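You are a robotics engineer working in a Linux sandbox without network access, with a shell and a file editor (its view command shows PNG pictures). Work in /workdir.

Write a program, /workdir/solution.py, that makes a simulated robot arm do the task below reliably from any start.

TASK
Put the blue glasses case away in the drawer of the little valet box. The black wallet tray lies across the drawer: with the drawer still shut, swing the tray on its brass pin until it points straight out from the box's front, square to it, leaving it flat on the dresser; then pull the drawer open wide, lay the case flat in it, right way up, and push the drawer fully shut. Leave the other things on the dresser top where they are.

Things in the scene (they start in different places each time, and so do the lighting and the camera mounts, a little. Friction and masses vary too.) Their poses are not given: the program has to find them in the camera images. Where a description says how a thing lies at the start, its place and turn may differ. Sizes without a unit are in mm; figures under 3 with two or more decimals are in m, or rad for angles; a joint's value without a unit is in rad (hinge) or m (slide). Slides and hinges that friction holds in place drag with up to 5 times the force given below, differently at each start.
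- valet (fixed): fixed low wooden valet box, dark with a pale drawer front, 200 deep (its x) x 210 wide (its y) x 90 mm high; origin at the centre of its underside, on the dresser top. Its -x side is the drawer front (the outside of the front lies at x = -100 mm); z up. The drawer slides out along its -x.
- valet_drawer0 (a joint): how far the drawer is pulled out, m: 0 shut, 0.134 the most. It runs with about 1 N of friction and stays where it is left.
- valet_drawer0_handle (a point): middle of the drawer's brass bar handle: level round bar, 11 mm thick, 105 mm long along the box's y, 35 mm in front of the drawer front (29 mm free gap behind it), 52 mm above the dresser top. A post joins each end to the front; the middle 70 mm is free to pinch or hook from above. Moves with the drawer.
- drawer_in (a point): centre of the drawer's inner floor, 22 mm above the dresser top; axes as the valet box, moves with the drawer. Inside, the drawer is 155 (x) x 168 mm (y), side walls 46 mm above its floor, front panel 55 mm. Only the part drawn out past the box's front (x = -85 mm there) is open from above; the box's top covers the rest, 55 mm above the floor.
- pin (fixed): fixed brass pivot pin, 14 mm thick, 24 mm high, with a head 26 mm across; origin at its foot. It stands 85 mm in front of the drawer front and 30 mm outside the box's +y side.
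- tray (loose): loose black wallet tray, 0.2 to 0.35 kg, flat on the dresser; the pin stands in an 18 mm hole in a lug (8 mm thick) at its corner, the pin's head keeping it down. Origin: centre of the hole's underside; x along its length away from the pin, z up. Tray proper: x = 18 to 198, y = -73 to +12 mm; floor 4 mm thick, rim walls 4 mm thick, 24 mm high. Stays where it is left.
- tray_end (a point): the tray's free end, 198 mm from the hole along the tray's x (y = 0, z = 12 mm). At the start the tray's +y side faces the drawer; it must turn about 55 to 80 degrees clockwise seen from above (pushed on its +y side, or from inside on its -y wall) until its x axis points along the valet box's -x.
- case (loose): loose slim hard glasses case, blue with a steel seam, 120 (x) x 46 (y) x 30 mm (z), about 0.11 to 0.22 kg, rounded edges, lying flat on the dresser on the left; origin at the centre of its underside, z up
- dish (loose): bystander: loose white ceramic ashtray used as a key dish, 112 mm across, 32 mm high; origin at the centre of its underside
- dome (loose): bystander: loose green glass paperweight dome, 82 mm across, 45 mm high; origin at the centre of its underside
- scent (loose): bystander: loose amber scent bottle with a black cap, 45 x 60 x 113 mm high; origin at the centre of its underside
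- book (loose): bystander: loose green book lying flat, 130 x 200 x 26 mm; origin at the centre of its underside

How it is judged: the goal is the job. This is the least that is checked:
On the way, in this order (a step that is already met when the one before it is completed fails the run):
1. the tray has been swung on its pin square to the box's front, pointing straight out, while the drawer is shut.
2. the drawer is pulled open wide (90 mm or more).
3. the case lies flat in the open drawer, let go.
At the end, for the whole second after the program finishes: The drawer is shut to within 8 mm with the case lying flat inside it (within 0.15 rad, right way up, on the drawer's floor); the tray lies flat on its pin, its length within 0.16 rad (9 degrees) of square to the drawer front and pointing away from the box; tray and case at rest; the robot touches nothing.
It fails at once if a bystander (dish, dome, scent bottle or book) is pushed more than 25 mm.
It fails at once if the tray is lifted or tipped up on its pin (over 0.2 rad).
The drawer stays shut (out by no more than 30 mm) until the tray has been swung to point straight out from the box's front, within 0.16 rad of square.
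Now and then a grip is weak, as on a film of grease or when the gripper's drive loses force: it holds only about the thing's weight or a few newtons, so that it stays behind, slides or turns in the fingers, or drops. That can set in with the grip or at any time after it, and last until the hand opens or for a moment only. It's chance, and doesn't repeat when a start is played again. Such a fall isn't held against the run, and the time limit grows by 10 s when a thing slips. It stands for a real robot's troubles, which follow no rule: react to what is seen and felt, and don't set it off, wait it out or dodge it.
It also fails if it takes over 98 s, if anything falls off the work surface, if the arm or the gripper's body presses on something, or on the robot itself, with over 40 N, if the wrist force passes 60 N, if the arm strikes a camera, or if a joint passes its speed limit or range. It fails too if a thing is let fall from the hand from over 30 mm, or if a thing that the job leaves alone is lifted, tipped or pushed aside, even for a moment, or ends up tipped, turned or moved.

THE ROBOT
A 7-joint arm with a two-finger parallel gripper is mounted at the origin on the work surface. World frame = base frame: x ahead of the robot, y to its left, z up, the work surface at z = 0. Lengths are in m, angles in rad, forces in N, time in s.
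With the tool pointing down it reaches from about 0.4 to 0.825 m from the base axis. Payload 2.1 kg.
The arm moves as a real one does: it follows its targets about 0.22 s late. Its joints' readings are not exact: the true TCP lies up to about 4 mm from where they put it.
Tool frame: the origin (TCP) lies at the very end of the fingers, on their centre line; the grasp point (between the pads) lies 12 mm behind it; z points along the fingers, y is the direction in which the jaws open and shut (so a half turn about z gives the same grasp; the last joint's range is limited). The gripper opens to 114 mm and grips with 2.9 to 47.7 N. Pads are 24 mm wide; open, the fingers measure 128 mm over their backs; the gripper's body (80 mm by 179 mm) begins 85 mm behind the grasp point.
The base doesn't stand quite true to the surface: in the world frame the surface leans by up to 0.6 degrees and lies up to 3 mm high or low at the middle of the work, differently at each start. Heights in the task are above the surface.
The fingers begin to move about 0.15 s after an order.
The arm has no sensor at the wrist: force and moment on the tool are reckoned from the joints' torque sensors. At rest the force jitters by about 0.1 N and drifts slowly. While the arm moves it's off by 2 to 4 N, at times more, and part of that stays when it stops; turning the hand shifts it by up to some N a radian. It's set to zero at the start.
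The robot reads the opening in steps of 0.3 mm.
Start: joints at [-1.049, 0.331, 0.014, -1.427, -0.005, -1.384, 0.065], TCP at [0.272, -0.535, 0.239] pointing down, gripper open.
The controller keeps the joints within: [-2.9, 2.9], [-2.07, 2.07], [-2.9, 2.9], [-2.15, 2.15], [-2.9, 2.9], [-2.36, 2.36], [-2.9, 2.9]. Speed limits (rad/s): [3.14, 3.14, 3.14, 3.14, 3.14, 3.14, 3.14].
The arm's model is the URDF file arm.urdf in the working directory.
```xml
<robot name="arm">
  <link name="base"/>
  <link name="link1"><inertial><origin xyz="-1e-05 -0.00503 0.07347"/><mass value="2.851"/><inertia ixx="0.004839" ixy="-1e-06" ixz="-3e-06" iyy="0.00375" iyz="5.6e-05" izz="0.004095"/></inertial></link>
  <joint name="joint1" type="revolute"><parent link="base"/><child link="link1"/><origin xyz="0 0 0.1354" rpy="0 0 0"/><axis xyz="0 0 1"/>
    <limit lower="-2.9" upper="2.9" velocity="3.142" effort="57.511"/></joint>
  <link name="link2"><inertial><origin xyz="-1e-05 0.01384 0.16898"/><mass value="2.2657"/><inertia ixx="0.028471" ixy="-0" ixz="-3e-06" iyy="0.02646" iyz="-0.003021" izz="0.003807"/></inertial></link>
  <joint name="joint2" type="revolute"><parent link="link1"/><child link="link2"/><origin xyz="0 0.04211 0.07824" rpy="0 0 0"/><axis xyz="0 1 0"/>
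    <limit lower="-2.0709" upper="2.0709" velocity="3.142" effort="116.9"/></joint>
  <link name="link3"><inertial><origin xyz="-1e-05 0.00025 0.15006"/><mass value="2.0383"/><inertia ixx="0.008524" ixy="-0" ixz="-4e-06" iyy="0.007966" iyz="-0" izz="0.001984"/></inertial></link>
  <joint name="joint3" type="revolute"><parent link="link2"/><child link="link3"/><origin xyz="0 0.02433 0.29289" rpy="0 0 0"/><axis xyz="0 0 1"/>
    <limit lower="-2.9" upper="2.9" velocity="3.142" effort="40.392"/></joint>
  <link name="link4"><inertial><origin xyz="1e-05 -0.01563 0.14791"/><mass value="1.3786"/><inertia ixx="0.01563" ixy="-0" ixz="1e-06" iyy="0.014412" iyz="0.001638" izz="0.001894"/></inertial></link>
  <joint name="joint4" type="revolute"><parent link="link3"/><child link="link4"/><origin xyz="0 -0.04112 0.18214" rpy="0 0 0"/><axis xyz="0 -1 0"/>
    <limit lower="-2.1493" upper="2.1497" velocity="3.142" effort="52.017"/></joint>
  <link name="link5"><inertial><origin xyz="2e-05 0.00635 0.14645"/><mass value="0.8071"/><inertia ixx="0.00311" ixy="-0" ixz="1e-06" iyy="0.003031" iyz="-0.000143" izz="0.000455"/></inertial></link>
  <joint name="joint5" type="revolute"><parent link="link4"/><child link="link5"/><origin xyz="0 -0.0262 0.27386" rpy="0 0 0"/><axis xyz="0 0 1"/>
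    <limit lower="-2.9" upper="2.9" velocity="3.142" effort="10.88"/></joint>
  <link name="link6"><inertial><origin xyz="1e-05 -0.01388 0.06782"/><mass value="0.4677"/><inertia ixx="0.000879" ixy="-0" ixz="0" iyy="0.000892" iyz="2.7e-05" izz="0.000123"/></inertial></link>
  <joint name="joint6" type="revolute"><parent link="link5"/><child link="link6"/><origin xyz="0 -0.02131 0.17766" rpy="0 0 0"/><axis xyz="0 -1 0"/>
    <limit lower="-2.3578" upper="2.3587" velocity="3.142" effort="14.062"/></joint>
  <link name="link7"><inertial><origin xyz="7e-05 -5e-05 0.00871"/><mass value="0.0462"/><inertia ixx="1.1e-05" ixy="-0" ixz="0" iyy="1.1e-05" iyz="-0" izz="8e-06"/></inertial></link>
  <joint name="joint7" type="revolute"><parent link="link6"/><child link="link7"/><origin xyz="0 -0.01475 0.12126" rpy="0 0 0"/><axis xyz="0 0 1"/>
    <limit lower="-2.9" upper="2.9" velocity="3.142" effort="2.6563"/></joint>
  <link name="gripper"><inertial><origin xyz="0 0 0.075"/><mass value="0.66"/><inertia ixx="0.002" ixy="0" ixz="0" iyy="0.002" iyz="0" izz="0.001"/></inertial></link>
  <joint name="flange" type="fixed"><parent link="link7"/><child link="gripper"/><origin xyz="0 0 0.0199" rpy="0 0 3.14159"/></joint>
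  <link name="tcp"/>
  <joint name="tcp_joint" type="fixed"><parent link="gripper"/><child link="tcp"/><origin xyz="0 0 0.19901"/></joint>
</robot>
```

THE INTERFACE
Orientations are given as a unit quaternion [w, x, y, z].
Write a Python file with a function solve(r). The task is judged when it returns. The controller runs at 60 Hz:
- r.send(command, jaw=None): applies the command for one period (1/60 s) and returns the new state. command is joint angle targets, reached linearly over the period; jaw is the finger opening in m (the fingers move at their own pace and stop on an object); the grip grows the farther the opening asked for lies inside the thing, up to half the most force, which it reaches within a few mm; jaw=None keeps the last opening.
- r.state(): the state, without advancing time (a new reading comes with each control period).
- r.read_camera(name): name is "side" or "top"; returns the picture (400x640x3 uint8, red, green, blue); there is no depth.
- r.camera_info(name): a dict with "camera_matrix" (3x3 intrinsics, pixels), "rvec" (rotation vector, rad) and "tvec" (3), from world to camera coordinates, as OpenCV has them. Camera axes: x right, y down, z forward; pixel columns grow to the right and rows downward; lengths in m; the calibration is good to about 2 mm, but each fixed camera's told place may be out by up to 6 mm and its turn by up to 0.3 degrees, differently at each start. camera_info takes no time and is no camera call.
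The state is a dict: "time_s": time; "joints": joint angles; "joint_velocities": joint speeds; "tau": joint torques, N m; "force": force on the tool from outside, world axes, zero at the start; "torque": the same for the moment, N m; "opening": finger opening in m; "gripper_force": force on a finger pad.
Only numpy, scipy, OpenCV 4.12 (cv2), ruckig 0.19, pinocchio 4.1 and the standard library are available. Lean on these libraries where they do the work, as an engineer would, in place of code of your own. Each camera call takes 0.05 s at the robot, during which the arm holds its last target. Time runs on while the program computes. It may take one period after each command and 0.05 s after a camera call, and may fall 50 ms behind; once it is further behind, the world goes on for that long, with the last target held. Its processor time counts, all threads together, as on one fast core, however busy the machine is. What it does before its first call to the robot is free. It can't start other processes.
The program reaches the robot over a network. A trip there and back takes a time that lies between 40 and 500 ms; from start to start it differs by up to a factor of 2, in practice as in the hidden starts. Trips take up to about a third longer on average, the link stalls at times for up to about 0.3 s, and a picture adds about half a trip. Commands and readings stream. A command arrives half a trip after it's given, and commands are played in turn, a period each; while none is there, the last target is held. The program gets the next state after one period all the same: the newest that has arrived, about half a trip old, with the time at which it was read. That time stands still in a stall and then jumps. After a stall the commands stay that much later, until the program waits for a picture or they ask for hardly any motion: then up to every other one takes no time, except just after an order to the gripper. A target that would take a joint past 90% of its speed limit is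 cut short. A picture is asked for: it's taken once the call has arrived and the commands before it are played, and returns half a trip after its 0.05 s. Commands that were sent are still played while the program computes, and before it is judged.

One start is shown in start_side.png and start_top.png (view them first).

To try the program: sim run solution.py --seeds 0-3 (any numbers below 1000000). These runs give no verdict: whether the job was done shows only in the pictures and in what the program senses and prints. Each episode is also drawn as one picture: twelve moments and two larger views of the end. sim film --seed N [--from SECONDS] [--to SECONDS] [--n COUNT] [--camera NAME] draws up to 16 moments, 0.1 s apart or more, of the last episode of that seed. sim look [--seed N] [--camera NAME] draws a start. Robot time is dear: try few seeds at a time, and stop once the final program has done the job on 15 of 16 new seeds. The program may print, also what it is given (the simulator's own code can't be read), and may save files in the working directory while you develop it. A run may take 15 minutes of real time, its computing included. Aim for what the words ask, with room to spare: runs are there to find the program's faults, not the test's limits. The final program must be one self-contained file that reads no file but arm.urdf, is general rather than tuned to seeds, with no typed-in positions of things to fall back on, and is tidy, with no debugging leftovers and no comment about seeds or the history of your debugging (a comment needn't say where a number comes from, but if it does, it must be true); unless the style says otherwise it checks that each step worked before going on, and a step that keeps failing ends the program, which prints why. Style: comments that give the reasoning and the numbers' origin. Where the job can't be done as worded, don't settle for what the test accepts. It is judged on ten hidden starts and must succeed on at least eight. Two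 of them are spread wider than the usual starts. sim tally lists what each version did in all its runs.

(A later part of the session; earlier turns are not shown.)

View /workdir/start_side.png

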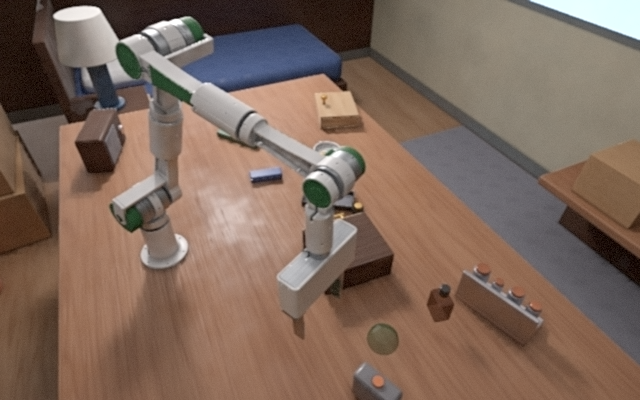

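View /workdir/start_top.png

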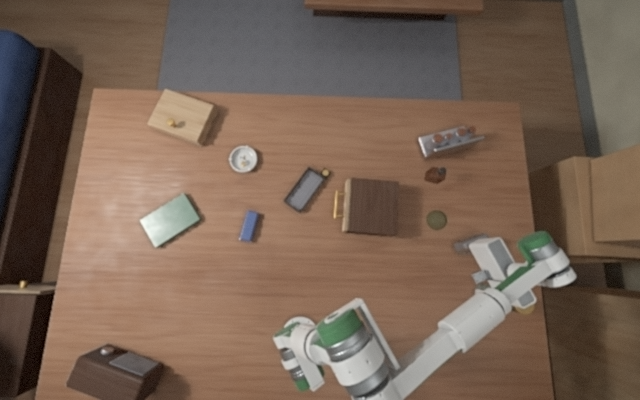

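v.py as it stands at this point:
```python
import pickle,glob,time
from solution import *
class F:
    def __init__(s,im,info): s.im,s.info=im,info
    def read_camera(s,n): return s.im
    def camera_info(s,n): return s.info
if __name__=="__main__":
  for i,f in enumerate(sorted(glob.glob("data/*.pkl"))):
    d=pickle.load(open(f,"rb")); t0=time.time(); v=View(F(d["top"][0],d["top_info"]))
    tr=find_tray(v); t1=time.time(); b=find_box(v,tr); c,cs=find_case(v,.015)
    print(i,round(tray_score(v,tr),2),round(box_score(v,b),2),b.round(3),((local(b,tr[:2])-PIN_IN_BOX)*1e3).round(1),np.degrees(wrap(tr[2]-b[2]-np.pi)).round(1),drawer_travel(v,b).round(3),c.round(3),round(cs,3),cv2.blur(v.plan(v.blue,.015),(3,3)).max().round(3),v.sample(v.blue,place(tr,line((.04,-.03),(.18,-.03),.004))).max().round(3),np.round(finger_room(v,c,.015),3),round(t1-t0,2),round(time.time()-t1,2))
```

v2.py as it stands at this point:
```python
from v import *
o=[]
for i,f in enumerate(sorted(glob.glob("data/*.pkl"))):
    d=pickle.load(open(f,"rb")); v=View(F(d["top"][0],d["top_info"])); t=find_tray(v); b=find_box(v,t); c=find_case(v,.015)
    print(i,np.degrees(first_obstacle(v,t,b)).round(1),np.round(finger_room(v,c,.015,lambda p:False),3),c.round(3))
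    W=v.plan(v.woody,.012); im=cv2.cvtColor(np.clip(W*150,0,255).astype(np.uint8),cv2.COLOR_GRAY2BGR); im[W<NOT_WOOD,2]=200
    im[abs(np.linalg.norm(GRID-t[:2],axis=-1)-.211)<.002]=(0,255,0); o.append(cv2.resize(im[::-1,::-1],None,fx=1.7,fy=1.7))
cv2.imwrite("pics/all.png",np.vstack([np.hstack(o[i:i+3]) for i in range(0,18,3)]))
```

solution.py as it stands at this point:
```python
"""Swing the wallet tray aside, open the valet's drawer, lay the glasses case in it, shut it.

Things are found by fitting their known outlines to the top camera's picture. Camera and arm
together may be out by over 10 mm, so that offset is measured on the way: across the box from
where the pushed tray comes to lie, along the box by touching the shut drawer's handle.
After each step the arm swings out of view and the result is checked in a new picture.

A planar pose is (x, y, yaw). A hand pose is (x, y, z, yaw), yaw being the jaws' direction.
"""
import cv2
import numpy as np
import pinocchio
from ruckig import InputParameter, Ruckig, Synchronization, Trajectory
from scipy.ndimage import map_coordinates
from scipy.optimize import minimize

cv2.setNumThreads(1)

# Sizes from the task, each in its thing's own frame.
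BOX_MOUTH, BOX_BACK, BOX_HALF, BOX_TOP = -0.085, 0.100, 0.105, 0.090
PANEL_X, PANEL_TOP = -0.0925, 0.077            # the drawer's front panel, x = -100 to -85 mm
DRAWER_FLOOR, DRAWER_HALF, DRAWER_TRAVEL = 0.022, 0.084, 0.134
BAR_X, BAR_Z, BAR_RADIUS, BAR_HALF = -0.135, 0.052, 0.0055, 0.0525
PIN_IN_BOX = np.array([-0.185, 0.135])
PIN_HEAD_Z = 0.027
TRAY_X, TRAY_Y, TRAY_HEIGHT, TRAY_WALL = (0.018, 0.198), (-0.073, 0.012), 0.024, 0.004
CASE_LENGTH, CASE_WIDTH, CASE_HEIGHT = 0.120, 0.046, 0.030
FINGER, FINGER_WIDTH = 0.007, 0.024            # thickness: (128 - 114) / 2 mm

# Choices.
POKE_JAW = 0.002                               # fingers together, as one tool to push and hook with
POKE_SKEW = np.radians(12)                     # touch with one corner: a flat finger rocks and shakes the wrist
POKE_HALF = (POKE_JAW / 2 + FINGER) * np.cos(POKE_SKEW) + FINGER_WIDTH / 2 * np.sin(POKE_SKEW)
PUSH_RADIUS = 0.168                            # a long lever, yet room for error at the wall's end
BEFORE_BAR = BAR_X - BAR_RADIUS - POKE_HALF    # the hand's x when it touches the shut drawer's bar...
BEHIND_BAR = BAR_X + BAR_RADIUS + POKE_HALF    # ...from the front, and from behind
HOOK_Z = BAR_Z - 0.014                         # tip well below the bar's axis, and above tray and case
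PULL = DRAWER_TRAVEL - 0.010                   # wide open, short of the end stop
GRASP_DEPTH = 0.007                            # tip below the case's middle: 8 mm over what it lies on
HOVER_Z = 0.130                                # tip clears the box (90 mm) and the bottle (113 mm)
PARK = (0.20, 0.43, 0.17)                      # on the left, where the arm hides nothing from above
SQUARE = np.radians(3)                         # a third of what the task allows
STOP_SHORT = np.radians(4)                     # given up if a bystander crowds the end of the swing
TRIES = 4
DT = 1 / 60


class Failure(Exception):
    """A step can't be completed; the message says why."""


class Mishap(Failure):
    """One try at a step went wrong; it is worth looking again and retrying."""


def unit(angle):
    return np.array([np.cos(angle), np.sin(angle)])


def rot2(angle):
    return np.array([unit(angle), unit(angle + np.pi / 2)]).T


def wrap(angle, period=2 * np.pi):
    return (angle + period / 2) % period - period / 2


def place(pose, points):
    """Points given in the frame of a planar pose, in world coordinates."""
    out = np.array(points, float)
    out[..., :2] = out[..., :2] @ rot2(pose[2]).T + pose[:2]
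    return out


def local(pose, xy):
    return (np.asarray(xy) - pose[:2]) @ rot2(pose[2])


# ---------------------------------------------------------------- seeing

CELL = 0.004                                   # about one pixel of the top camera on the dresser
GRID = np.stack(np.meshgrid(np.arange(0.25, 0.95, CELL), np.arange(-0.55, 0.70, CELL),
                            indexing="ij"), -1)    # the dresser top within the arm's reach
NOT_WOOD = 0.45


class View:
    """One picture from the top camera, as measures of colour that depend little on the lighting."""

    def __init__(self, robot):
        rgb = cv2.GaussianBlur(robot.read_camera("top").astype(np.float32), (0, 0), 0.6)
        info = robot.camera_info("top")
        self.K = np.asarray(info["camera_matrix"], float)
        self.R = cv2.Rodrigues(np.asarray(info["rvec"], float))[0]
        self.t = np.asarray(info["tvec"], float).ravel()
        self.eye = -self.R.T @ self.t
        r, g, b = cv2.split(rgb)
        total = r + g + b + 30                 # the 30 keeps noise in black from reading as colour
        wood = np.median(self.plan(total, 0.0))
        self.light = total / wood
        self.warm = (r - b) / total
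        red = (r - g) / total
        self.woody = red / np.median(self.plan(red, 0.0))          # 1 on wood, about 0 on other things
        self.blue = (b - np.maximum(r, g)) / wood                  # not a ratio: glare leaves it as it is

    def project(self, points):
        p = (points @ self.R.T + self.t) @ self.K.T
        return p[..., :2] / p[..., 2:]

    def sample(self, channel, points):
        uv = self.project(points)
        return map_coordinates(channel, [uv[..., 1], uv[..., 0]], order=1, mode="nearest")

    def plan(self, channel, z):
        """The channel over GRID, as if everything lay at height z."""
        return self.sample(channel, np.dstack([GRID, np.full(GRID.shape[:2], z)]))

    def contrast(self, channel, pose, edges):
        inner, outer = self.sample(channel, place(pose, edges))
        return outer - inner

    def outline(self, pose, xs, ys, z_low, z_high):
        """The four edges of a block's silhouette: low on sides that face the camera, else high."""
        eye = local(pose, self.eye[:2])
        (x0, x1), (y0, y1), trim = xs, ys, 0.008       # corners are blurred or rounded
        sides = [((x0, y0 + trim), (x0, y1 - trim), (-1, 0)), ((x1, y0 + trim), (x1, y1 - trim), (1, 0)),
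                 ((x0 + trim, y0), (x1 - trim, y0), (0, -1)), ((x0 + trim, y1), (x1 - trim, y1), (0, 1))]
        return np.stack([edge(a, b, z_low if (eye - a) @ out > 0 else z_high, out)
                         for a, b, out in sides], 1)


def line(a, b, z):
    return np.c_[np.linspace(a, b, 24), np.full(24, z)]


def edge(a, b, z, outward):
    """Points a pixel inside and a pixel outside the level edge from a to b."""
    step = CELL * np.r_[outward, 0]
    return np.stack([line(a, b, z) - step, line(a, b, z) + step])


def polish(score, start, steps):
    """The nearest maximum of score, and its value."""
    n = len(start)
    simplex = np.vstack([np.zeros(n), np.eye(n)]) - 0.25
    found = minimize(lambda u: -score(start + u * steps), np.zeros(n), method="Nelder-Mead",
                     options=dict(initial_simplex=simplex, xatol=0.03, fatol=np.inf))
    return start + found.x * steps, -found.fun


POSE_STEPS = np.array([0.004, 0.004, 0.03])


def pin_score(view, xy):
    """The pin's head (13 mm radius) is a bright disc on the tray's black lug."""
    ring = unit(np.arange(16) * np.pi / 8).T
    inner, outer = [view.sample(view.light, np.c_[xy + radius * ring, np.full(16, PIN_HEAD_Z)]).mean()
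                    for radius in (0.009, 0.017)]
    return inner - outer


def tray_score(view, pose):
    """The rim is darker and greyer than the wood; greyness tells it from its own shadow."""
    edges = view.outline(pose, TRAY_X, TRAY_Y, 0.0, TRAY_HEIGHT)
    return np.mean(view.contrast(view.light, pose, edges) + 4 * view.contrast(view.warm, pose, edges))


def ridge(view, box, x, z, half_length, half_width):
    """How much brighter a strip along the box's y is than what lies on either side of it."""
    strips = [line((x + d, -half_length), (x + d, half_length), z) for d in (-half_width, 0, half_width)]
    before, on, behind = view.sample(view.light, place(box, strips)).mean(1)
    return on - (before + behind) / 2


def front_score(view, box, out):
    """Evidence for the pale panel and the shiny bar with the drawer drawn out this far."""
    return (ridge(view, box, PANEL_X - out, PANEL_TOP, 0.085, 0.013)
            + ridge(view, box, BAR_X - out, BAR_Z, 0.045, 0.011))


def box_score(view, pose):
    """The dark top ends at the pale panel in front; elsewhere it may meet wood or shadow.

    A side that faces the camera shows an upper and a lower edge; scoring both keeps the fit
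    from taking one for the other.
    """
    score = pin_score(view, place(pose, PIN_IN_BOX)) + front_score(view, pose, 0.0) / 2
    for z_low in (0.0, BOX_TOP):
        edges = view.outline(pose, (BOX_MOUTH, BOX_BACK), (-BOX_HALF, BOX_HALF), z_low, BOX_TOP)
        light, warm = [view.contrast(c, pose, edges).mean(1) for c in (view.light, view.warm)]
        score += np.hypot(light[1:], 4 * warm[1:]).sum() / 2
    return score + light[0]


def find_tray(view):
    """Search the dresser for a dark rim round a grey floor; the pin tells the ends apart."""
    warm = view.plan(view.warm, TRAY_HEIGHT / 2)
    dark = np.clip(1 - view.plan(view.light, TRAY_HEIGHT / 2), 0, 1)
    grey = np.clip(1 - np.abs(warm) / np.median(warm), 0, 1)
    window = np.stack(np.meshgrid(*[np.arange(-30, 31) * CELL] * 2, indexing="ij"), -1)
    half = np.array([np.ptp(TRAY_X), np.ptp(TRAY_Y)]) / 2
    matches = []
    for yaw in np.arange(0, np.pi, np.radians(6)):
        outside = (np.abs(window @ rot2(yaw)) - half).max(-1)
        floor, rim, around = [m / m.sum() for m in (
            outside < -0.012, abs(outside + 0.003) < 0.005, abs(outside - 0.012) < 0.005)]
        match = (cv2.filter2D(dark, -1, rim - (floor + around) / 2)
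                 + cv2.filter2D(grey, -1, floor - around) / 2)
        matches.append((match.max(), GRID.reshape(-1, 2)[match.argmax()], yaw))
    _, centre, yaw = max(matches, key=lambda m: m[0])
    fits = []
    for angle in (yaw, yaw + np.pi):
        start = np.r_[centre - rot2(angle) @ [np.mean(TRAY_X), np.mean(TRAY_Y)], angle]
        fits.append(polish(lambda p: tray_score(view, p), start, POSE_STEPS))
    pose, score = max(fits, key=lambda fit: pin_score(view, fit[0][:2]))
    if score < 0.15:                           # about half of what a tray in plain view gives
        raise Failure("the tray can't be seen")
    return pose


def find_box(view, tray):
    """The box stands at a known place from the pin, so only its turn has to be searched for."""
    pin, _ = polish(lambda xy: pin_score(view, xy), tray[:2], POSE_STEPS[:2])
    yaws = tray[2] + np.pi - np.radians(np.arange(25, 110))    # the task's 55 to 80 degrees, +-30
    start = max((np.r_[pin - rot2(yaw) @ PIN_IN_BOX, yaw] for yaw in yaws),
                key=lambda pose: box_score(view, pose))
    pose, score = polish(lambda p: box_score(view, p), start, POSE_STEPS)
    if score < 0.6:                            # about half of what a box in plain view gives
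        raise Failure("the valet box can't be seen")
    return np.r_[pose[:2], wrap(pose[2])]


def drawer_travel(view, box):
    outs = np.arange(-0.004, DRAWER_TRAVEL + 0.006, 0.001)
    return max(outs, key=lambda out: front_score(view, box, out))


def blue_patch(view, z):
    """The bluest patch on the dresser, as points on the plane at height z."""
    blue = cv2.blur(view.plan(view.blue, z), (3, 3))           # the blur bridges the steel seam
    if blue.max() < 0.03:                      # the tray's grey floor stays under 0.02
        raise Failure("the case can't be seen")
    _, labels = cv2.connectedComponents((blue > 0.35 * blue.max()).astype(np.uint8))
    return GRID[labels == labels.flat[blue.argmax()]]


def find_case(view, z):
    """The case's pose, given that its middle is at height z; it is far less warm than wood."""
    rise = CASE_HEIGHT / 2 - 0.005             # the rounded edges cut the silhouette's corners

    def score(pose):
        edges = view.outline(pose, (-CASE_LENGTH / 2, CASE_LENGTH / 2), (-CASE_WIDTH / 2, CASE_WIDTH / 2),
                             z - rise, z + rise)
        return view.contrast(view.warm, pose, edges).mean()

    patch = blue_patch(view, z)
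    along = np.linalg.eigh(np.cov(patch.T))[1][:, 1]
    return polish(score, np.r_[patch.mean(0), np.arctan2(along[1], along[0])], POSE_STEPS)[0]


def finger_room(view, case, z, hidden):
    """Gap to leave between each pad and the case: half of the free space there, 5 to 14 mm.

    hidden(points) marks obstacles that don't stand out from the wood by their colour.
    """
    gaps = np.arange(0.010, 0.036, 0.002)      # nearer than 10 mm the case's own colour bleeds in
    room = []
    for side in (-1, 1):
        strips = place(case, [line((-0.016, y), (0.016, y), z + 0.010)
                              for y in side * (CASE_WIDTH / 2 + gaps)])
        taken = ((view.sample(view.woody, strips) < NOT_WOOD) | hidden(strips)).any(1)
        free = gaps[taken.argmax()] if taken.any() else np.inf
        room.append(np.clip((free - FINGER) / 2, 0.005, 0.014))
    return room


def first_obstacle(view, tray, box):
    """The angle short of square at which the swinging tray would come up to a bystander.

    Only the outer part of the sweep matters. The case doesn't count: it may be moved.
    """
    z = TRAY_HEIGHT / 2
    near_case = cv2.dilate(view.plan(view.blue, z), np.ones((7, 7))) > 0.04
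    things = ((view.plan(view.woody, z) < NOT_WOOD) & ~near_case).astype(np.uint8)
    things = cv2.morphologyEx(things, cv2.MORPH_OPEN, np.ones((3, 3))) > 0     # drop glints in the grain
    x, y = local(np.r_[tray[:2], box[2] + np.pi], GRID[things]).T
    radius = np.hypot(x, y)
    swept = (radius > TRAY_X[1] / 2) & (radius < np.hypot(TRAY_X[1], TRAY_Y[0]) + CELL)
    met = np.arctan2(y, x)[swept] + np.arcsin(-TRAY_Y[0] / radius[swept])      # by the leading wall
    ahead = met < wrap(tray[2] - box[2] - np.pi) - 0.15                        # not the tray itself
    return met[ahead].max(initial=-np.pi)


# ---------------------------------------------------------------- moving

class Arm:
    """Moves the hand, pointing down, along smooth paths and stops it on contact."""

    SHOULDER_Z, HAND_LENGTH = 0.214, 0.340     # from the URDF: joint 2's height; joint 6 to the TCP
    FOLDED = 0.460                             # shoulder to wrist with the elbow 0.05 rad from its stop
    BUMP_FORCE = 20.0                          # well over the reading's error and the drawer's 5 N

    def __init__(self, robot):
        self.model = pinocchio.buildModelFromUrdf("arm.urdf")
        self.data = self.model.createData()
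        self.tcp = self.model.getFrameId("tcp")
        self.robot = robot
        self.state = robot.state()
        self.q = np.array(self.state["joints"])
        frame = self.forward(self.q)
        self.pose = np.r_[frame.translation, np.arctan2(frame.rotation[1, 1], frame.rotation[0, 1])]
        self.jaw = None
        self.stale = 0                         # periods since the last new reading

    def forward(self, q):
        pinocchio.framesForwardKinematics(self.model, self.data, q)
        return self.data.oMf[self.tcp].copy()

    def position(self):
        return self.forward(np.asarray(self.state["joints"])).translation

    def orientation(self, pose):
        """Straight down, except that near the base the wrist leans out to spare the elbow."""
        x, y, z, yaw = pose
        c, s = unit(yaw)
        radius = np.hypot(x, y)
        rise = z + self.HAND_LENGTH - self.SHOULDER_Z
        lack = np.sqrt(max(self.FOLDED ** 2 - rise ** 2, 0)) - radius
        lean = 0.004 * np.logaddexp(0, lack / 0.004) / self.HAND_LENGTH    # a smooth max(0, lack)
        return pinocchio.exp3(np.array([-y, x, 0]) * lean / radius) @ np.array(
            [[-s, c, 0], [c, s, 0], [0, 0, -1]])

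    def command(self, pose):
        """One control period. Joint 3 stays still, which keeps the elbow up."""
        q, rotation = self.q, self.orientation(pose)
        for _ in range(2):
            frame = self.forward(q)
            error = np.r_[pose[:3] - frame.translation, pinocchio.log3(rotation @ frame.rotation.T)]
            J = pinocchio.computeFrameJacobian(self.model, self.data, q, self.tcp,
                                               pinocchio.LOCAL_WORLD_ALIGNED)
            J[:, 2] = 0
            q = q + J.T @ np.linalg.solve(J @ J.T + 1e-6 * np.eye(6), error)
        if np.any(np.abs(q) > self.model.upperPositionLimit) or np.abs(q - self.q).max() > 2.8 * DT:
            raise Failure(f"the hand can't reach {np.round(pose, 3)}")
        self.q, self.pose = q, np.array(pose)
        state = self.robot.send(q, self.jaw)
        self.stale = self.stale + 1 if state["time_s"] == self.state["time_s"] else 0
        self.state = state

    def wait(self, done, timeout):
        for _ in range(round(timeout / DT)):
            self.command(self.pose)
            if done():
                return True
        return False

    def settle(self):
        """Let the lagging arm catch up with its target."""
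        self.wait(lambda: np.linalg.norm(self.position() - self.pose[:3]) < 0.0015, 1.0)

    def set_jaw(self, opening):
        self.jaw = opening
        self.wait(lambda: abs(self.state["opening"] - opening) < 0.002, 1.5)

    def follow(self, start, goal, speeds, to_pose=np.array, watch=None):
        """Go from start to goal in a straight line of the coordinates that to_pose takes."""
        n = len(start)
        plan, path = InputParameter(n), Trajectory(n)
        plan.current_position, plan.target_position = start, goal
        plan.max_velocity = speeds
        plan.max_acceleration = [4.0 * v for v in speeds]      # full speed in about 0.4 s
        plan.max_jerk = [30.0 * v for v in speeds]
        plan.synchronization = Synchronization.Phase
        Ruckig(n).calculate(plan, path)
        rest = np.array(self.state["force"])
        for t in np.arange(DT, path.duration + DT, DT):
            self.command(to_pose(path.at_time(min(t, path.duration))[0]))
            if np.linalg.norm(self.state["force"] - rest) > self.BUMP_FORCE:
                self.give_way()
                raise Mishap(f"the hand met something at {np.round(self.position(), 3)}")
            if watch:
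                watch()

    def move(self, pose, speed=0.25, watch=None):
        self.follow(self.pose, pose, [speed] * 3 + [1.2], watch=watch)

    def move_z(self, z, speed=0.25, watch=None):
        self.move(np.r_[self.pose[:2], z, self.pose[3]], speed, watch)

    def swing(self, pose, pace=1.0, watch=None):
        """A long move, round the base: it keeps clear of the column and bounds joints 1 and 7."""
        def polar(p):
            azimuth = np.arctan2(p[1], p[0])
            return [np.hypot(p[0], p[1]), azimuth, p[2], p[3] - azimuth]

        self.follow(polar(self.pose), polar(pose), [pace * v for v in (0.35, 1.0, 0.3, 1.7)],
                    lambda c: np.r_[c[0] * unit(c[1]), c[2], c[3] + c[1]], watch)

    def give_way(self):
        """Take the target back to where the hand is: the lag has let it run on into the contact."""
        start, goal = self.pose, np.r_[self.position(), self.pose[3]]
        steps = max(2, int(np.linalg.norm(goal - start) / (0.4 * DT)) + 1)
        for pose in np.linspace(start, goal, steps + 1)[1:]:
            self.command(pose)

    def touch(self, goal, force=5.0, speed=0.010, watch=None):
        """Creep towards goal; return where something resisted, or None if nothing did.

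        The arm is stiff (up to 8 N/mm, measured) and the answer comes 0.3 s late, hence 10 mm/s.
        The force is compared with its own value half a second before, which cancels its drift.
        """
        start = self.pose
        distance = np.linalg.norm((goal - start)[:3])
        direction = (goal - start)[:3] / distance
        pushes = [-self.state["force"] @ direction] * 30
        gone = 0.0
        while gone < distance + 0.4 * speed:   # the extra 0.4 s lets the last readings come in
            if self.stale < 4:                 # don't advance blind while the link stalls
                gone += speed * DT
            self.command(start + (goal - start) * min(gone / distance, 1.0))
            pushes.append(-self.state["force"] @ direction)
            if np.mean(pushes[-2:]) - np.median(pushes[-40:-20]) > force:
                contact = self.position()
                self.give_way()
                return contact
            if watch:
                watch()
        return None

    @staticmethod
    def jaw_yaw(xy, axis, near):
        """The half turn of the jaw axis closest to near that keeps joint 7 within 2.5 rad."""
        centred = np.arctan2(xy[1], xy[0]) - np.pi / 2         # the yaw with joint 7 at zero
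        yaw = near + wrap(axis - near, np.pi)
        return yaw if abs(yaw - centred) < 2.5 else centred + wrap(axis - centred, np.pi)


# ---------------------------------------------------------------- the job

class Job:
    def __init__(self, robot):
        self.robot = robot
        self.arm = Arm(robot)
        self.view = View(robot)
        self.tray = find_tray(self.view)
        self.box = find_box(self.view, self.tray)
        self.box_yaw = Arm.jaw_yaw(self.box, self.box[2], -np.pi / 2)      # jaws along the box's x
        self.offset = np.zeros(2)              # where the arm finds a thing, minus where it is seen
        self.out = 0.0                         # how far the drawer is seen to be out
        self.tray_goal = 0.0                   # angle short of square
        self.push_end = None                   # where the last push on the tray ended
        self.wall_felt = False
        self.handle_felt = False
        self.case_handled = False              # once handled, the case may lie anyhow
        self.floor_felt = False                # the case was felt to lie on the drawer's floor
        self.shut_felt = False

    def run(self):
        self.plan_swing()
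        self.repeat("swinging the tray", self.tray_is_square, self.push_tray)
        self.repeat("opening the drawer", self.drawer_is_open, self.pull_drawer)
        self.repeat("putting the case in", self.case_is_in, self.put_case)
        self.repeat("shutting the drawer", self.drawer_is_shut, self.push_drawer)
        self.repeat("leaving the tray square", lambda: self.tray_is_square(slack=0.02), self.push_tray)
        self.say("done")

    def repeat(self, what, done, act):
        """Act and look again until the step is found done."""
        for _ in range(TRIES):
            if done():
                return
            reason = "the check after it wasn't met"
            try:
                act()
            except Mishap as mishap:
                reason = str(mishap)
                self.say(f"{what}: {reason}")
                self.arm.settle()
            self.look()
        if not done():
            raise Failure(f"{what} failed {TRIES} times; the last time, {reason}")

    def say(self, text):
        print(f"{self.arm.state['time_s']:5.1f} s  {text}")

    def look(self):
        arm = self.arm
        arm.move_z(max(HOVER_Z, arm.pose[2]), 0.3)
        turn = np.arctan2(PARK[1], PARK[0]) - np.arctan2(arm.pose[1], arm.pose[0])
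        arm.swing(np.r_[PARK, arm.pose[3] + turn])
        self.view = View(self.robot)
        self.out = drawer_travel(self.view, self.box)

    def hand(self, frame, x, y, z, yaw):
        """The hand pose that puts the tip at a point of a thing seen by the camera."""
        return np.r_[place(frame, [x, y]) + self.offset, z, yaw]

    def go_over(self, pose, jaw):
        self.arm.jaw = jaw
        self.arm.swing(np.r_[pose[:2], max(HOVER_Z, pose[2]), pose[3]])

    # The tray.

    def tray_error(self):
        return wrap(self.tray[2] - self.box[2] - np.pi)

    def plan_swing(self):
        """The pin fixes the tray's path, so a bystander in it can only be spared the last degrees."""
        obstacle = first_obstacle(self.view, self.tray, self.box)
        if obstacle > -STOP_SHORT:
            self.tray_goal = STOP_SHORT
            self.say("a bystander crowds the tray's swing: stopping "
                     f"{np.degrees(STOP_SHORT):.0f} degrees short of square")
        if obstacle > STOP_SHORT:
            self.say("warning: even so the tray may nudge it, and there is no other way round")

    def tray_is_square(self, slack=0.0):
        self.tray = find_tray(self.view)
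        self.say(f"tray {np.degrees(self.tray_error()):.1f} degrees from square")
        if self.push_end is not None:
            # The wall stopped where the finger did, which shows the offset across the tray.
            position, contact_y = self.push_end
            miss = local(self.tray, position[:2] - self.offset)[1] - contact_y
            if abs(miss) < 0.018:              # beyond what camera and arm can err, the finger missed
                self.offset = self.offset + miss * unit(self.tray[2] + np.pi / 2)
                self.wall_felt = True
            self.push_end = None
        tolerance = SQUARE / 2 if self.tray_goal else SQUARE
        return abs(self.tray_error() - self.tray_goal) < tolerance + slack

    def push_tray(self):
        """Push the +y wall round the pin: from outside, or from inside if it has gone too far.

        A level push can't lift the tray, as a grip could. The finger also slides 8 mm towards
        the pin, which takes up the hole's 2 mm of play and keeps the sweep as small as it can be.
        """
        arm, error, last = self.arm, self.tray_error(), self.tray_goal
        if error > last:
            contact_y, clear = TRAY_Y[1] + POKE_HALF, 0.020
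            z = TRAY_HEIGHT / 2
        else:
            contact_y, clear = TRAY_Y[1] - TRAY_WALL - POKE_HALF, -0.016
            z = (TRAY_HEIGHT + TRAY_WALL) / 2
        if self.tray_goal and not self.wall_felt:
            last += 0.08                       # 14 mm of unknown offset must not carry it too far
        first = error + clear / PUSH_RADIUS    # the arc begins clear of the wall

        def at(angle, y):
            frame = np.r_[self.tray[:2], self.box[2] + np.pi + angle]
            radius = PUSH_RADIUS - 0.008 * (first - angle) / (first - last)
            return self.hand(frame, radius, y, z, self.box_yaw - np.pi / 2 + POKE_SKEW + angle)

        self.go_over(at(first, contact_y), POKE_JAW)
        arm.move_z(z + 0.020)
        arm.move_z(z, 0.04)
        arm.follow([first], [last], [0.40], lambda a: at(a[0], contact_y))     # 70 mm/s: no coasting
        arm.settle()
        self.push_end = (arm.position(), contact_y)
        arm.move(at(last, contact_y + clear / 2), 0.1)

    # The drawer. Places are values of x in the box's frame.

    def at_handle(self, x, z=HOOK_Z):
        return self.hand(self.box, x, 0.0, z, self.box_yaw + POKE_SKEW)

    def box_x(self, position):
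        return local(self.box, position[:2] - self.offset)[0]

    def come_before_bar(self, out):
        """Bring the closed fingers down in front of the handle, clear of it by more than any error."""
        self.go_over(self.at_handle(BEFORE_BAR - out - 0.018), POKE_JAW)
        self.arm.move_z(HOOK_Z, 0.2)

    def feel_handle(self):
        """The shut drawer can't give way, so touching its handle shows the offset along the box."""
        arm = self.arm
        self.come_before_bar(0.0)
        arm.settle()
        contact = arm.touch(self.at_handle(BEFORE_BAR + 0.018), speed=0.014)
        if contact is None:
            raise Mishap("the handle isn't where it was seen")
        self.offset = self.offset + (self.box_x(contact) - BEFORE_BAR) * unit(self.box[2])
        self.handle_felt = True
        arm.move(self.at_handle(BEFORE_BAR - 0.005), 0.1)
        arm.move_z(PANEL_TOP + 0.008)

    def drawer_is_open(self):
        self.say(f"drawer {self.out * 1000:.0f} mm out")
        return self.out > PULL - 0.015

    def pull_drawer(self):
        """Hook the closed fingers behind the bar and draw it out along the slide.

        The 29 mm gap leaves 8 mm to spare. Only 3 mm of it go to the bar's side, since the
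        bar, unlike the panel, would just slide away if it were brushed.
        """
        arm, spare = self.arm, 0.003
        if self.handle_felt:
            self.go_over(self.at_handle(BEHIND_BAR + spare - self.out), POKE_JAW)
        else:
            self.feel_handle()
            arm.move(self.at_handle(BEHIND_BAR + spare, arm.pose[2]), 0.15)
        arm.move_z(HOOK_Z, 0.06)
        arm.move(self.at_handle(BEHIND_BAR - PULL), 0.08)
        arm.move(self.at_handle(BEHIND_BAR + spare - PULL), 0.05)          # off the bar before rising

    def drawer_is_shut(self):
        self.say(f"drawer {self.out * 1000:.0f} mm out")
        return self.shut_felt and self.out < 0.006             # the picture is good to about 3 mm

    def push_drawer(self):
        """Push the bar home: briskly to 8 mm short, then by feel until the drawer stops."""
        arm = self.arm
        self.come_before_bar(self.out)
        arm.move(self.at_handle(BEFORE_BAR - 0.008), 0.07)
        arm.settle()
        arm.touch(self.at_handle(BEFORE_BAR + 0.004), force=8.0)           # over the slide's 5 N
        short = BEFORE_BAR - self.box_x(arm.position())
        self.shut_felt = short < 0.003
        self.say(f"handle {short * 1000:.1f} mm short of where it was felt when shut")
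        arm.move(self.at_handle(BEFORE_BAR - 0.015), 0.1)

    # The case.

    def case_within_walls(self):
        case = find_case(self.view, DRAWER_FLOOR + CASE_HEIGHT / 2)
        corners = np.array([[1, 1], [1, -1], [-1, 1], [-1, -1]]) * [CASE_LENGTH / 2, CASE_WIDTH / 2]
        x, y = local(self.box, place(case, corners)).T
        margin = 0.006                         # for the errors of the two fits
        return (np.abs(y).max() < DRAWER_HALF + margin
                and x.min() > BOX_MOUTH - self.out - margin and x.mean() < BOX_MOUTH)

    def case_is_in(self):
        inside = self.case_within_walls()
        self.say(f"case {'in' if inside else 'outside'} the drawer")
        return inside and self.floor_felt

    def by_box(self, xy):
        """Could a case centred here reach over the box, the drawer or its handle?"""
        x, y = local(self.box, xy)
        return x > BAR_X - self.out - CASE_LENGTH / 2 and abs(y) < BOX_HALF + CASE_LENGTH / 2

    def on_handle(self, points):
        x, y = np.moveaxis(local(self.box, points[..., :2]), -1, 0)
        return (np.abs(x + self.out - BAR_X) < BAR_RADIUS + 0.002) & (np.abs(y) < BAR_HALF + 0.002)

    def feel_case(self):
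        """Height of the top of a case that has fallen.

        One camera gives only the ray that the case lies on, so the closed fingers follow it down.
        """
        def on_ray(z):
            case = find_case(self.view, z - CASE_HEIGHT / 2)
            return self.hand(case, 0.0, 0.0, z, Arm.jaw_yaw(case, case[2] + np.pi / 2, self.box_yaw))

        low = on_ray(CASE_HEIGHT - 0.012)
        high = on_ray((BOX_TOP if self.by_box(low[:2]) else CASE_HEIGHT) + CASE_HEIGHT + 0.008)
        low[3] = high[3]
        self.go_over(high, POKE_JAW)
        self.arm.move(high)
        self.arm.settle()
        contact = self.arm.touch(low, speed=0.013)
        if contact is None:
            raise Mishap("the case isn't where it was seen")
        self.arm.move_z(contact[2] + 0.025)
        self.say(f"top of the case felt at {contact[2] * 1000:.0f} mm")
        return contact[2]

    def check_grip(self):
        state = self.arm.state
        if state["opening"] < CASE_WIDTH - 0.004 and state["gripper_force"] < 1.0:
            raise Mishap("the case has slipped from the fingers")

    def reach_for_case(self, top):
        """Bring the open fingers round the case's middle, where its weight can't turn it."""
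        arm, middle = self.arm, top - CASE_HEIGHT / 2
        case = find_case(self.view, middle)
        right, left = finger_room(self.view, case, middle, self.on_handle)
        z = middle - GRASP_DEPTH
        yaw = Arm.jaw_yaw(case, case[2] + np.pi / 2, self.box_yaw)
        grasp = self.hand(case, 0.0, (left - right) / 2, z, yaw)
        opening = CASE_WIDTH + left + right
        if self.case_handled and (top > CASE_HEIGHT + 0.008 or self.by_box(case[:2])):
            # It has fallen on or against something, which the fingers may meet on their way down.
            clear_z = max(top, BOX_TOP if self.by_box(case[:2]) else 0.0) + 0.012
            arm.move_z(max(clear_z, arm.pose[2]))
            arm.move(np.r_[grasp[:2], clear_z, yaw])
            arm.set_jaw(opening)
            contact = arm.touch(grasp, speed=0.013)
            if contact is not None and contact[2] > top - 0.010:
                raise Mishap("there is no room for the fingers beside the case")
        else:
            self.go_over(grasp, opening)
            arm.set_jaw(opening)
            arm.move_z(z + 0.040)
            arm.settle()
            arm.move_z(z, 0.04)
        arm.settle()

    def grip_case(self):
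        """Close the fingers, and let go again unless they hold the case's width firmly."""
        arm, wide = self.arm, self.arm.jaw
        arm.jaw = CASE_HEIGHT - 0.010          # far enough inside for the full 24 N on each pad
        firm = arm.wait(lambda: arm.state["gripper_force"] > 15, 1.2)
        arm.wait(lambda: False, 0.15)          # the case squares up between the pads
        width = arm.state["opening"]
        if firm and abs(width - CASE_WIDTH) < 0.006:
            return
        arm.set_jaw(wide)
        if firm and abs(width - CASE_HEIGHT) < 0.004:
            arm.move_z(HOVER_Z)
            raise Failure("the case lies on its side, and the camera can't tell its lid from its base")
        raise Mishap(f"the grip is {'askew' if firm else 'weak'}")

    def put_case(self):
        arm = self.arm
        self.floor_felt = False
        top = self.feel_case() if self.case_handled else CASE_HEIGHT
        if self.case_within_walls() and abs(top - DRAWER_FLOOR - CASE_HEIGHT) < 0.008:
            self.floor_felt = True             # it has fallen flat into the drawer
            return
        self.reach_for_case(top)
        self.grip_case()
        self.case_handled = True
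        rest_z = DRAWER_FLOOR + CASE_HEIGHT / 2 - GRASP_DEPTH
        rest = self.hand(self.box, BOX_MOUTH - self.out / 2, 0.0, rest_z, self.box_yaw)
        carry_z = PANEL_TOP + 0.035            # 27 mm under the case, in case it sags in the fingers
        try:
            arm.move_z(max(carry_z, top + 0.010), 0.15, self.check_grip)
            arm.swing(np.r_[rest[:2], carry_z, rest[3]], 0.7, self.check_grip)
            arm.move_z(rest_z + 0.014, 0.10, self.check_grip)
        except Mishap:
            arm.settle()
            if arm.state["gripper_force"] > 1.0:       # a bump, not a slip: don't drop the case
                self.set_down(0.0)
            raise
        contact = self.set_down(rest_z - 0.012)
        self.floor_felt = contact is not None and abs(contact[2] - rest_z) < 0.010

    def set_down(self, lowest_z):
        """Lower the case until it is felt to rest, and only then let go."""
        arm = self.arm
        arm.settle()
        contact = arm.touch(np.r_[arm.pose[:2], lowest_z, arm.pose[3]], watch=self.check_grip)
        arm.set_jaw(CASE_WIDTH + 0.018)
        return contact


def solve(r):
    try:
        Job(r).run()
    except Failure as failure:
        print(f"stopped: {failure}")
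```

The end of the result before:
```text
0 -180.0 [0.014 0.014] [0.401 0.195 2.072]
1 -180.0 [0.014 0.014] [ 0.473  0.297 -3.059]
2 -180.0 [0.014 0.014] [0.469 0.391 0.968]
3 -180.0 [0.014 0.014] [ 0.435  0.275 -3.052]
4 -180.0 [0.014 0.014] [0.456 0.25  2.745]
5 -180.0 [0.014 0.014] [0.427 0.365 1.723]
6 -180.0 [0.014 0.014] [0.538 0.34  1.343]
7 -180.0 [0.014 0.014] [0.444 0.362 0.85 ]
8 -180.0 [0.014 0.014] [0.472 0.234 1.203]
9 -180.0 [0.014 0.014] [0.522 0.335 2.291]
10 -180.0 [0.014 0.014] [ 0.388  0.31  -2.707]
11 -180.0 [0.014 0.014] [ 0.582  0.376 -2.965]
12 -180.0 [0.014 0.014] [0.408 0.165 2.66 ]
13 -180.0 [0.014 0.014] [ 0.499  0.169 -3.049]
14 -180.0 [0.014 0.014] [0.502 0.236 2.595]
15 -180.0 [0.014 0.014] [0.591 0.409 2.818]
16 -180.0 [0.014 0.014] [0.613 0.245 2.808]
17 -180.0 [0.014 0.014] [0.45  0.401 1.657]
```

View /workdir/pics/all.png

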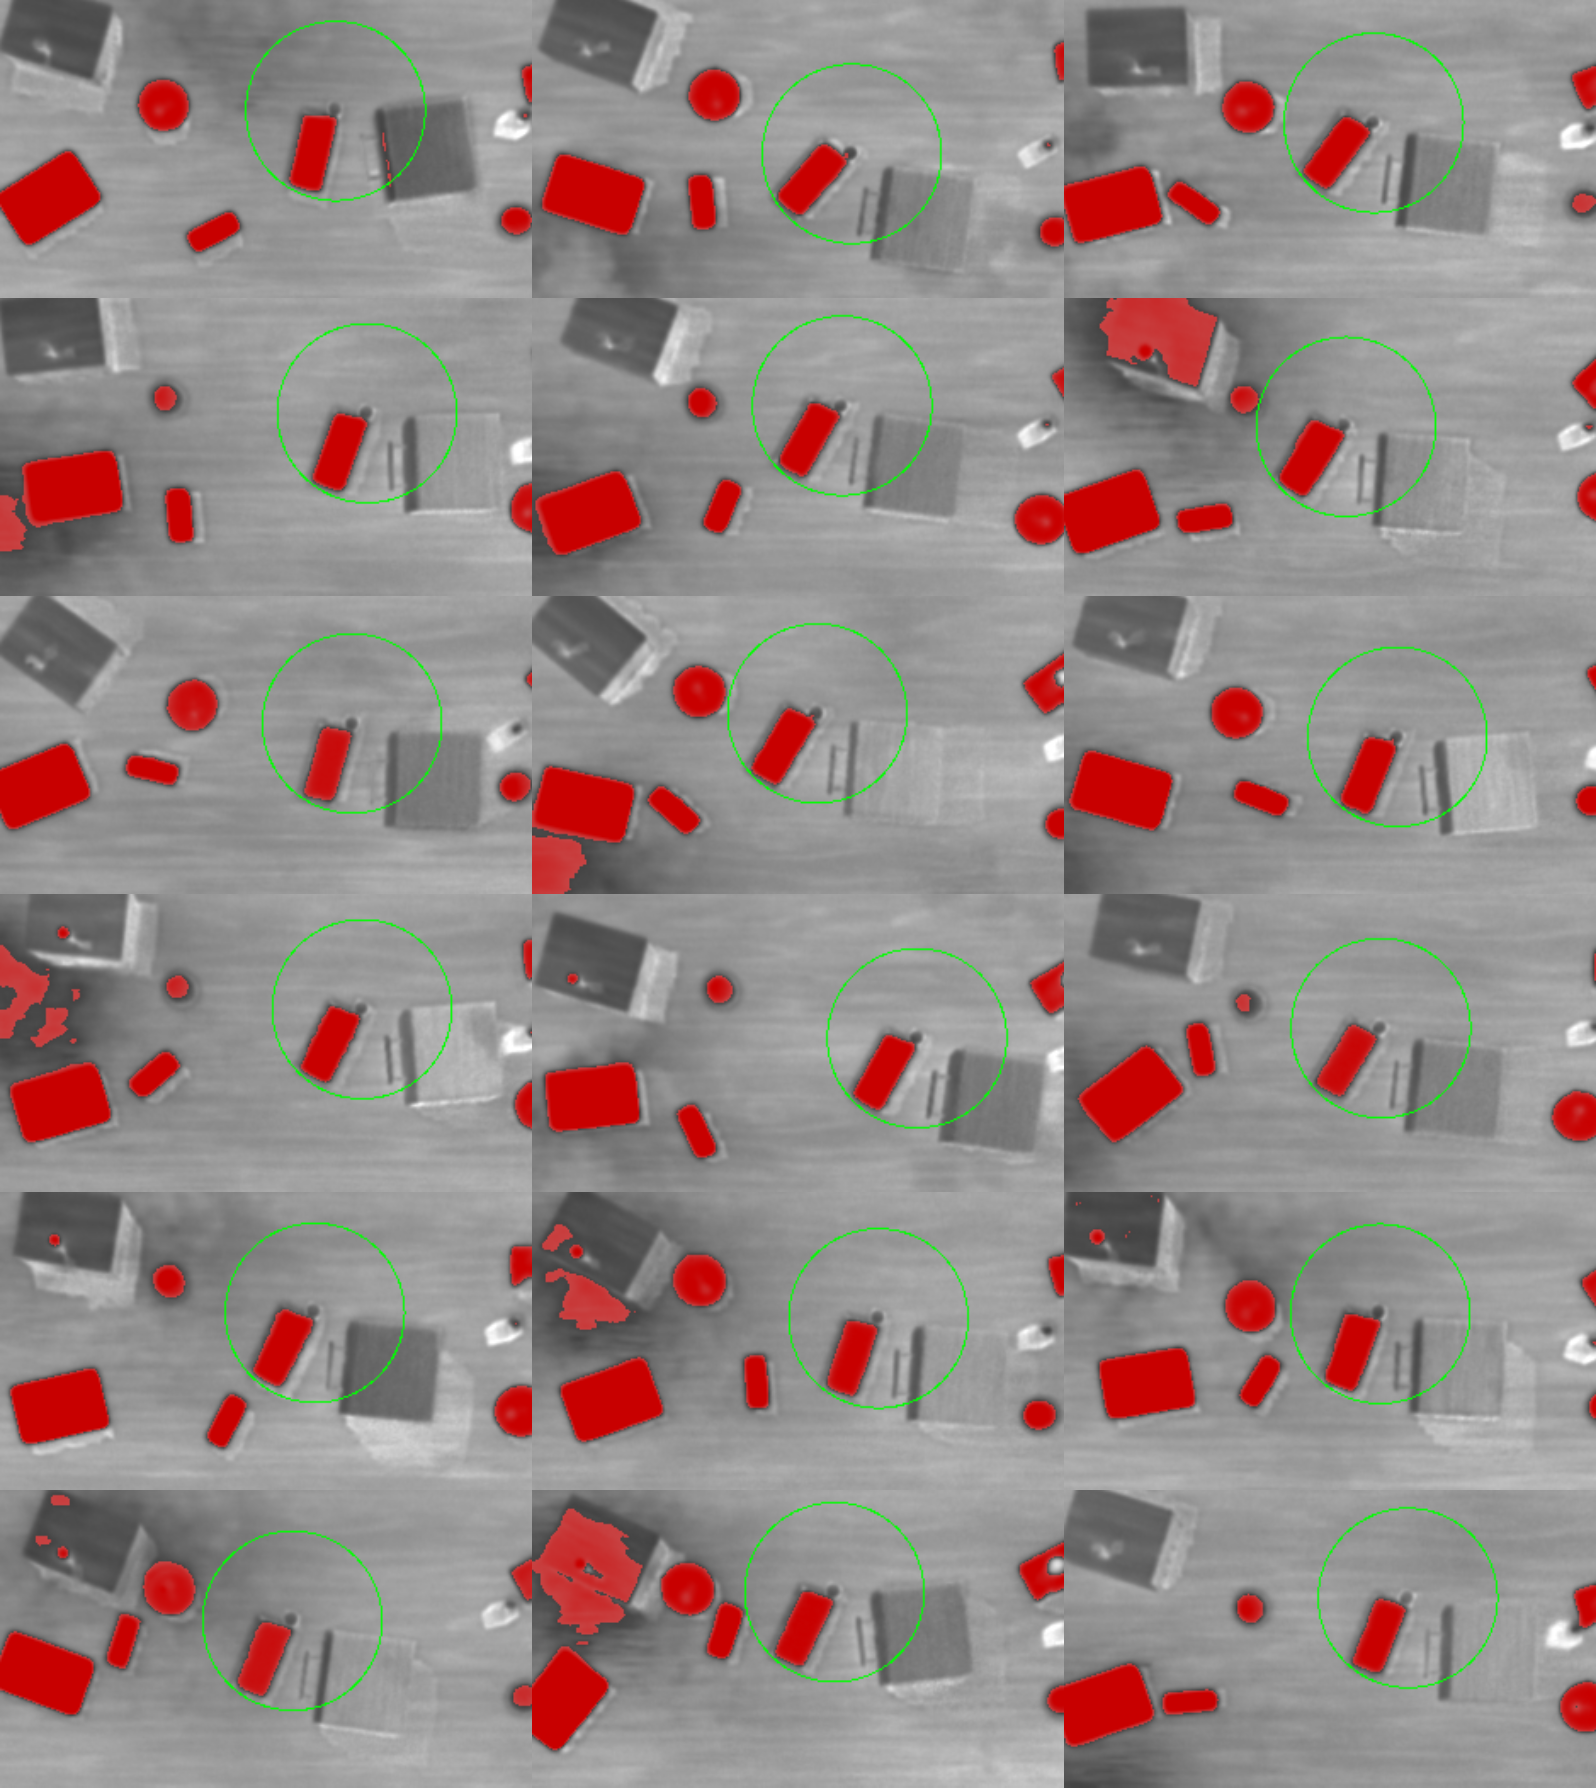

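```bash
cd /workdir; python3 - <<'E'
s=open("solution.py").read()
def rep(a,b):
    global s
    assert s.count(a)==1,(s.count(a),a); s=s.replace(a,b)
def between(a,b,new):
    global s
    i=s.index(a); j=s.index(b,i); s=s[:i]+new+s[j:]
between("def first_obstacle","# ------------------------------------------------"+"---------------- moving",'''def round_things(view, pin):
    """Centre and radius of the dish and the dome, if they stand near the tray's sweep."""
    ring = unit(np.arange(24) * np.pi / 12).T
    spots = GRID[np.abs(np.linalg.norm(GRID - pin, axis=-1) - SWEEP - 0.030) < 0.060]
    for radius, z, brighter in ((DISH_RADIUS, 0.025, 1), (DOME_RADIUS, 0.005, -1)):
        look = view.woody - 2 * brighter * view.light          # lower on the thing than on wood

        def score(xy):
            inner, outer = [view.sample(look, np.insert(xy[..., None, :] + r * ring, 2, z, axis=-1))
                            for r in (radius - 0.005, radius + 0.005)]
            return np.percentile(outer - inner, 25, axis=-1)   # the edge must show nearly all round

        centre, found = polish(score, spots[score(spots).argmax()], POSE_STEPS[:2])
        print(radius, round(found,2), round(np.linalg.norm(centre-pin)-radius-SWEEP,3), end="  ")
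        if found > 0.2:
            yield centre, radius


def first_obstacle(view, box):
    """The angle short of square at which the tray's far corner would come up to a bystander."""
    pin = place(box, PIN_IN_BOX)
    angles = np.radians(np.arange(-10, 60))
    corners = pin + SWEEP * unit(box[2] + np.pi + angles + np.arctan2(TRAY_Y[0], TRAY_X[1])).T
    met = np.zeros(len(angles), bool)
    for centre, radius in round_things(view, pin):
        met |= np.linalg.norm(corners - centre, axis=1) < radius + 0.003       # the fits' error
    return angles[met].max(initial=-np.pi)


''')
rep("first_obstacle(self.view, self.tray, self.box)","first_obstacle(self.view, self.box)")
rep("CASE_LENGTH, CASE_WIDTH, CASE_HEIGHT =","""SWEEP = np.hypot(TRAY_X[1], TRAY_Y[0])         # pin to the tray's far corner
DISH_RADIUS, DOME_RADIUS = 0.056, 0.041
CASE_LENGTH, CASE_WIDTH, CASE_HEIGHT =""")
rep("NOT_WOOD = 0.45\n",""); rep("< NOT_WOOD","< 0.3")
open("solution.py","w").write(s)
E
cat > v2.py <<'E'
from v import *
import solution as S
for i,f in enumerate(sorted(glob.glob("data/*.pkl"))):
    d=pickle.load(open(f,"rb")); v=View(F(d["top"][0],d["top_info"])); t=find_tray(v); b=find_box(v,t); t0=time.time()
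    print(i,np.degrees(first_obstacle(v,b)).round(1),round(time.time()-t0,2),end=" | all: ")
    for c in ([.72,.55],[.72,.05],[.72,-.0]):
        list(round_things(v,np.array(c)))
    print()
E
python3 v2.py
```

```text
0.056 0.07 -0.035  0.041 0.06 -0.058  0 -180.0 0.1 | all: 0.056 1.08 -0.028  0.041 0.12 0.011  0.056 1.08 -0.004  0.041 0.12 0.009  0.056 0.07 0.024  0.041 0.12 0.032  
0.056 0.04 -0.072  0.041 0.12 0.046  1 -180.0 0.1 | all: 0.056 1.05 0.012  0.041 0.11 -0.067  0.056 1.05 -0.046  0.041 0.12 -0.017  0.056 1.05 0.004  0.041 0.12 0.033  
0.056 1.12 0.028  0.041 0.12 0.012  2 -180.0 0.08 | all: 0.056 1.12 0.017  0.041 0.26 0.026  0.056 1.12 -0.048  0.041 0.12 -0.057  0.056 1.12 0.002  0.041 0.12 -0.008  
0.056 0.06 -0.067  0.041 0.07 -0.071  3 -180.0 0.08 | all: 0.056 0.1 -0.067  0.041 0.55 -0.007  0.056 0.06 -0.076  0.041 0.55 0.003  0.056 0.06 -0.08  0.041 0.55 0.053  
0.056 0.04 0.03  0.041 0.74 0.071  4 -180.0 0.1 | all: 0.056 0.09 -0.007  0.041 0.74 0.002  0.056 0.09 -0.026  0.041 0.74 -0.004  0.056 0.09 0.024  0.041 0.74 0.045  
0.056 0.07 -0.011  0.041 0.53 -0.016  5 19.0 0.1 | all: 0.056 0.07 0.01  0.041 0.53 0.027  0.056 0.07 -0.04  0.041 0.53 -0.03  0.056 0.07 -0.065  0.041 0.53 0.02  
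0.056 0.04 -0.02  0.041 0.04 -0.058  6 -180.0 0.1 | all: 0.056 1.08 0.037  0.041 0.36 0.002  0.056 1.09 -0.066  0.041 0.3 0.061  0.056 1.09 -0.017  0.041 0.13 0.012  
0.056 1.15 0.012  0.041 0.12 -0.02  7 -180.0 0.09 | all: 0.056 1.15 -0.024  0.041 0.27 0.051  0.056 1.15 -0.01  0.041 0.13 0.043  0.056 1.14 0.04  0.041 0.12 0.012  
0.056 0.05 -0.064  0.041 0.23 0.06  8 -180.0 0.1 | all: 0.056 1.32 -0.006  0.041 0.16 -0.003  0.056 1.32 -0.018  0.041 0.33 0.049  0.056 1.32 0.031  0.041 0.21 -0.005  
0.056 0.02 0.013  0.041 0.05 0.048  9 -180.0 0.08 | all: 0.056 0.05 0.003  0.041 0.57 0.021  0.056 0.08 0.011  0.041 0.57 -0.025  0.056 0.08 -0.037  0.041 0.57 0.025  
0.056 0.05 0.008  0.041 0.04 -0.064  10 -180.0 0.09 | all: 0.056 0.09 -0.058  0.041 0.67 0.041  0.056 0.14 -0.012  0.041 0.67 -0.045  0.056 0.14 -0.045  0.041 0.67 0.005  
0.056 0.03 -0.015  0.041 0.5 0.06  11 -180.0 0.1 | all: 0.056 0.28 -0.057  0.041 0.5 0.034  0.056 0.06 -0.057  0.041 0.5 -0.035  0.056 0.06 -0.086  0.041 0.5 0.015  
0.056 0.03 -0.034  0.041 0.28 0.043  12 -180.0 0.09 | all: 0.056 0.14 -0.061  0.041 0.79 -0.002  0.056 0.14 0.031  0.041 0.79 -0.002  0.056 0.09 0.025  0.041 0.79 0.048  
0.056 0.04 -0.008  0.041 0.37 0.055  13 -180.0 0.09 | all: 0.056 0.97 -0.02  0.041 0.2 -0.073  0.056 0.97 -0.013  0.041 0.37 -0.02  0.056 0.97 0.037  0.041 0.37 0.009  
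0.056 0.94 0.032  0.041 0.36 0.049  14 -180.0 0.08 | all: 0.056 0.94 0.025  0.041 0.11 -0.065  0.056 0.94 -0.051  0.041 0.36 0.016  0.056 0.94 -0.002  0.041 0.36 0.051  
0.056 0.63 0.025  0.041 0.04 -0.071  15 -180.0 0.1 | all: 0.056 0.63 -0.016  0.041 0.32 -0.048  0.056 0.63 -0.017  0.041 0.04 -0.001  0.056 0.63 0.033  0.041 0.04 0.009  
0.056 0.06 -0.019  0.041 0.3 0.035  16 -180.0 0.09 | all: 0.056 1.33 -0.047  0.041 0.14 -0.067  0.056 1.33 0.013  0.041 0.3 -0.008  0.056 0.06 -0.021  0.041 0.3 0.035  
0.056 0.03 -0.04  0.041 0.05 -0.073  17 -180.0 0.09 | all: 0.056 0.08 0.036  0.041 0.6 0.042  0.056 0.08 -0.059  0.041 0.6 -0.036  0.056 0.08 -0.01  0.041 0.6 0.013
```

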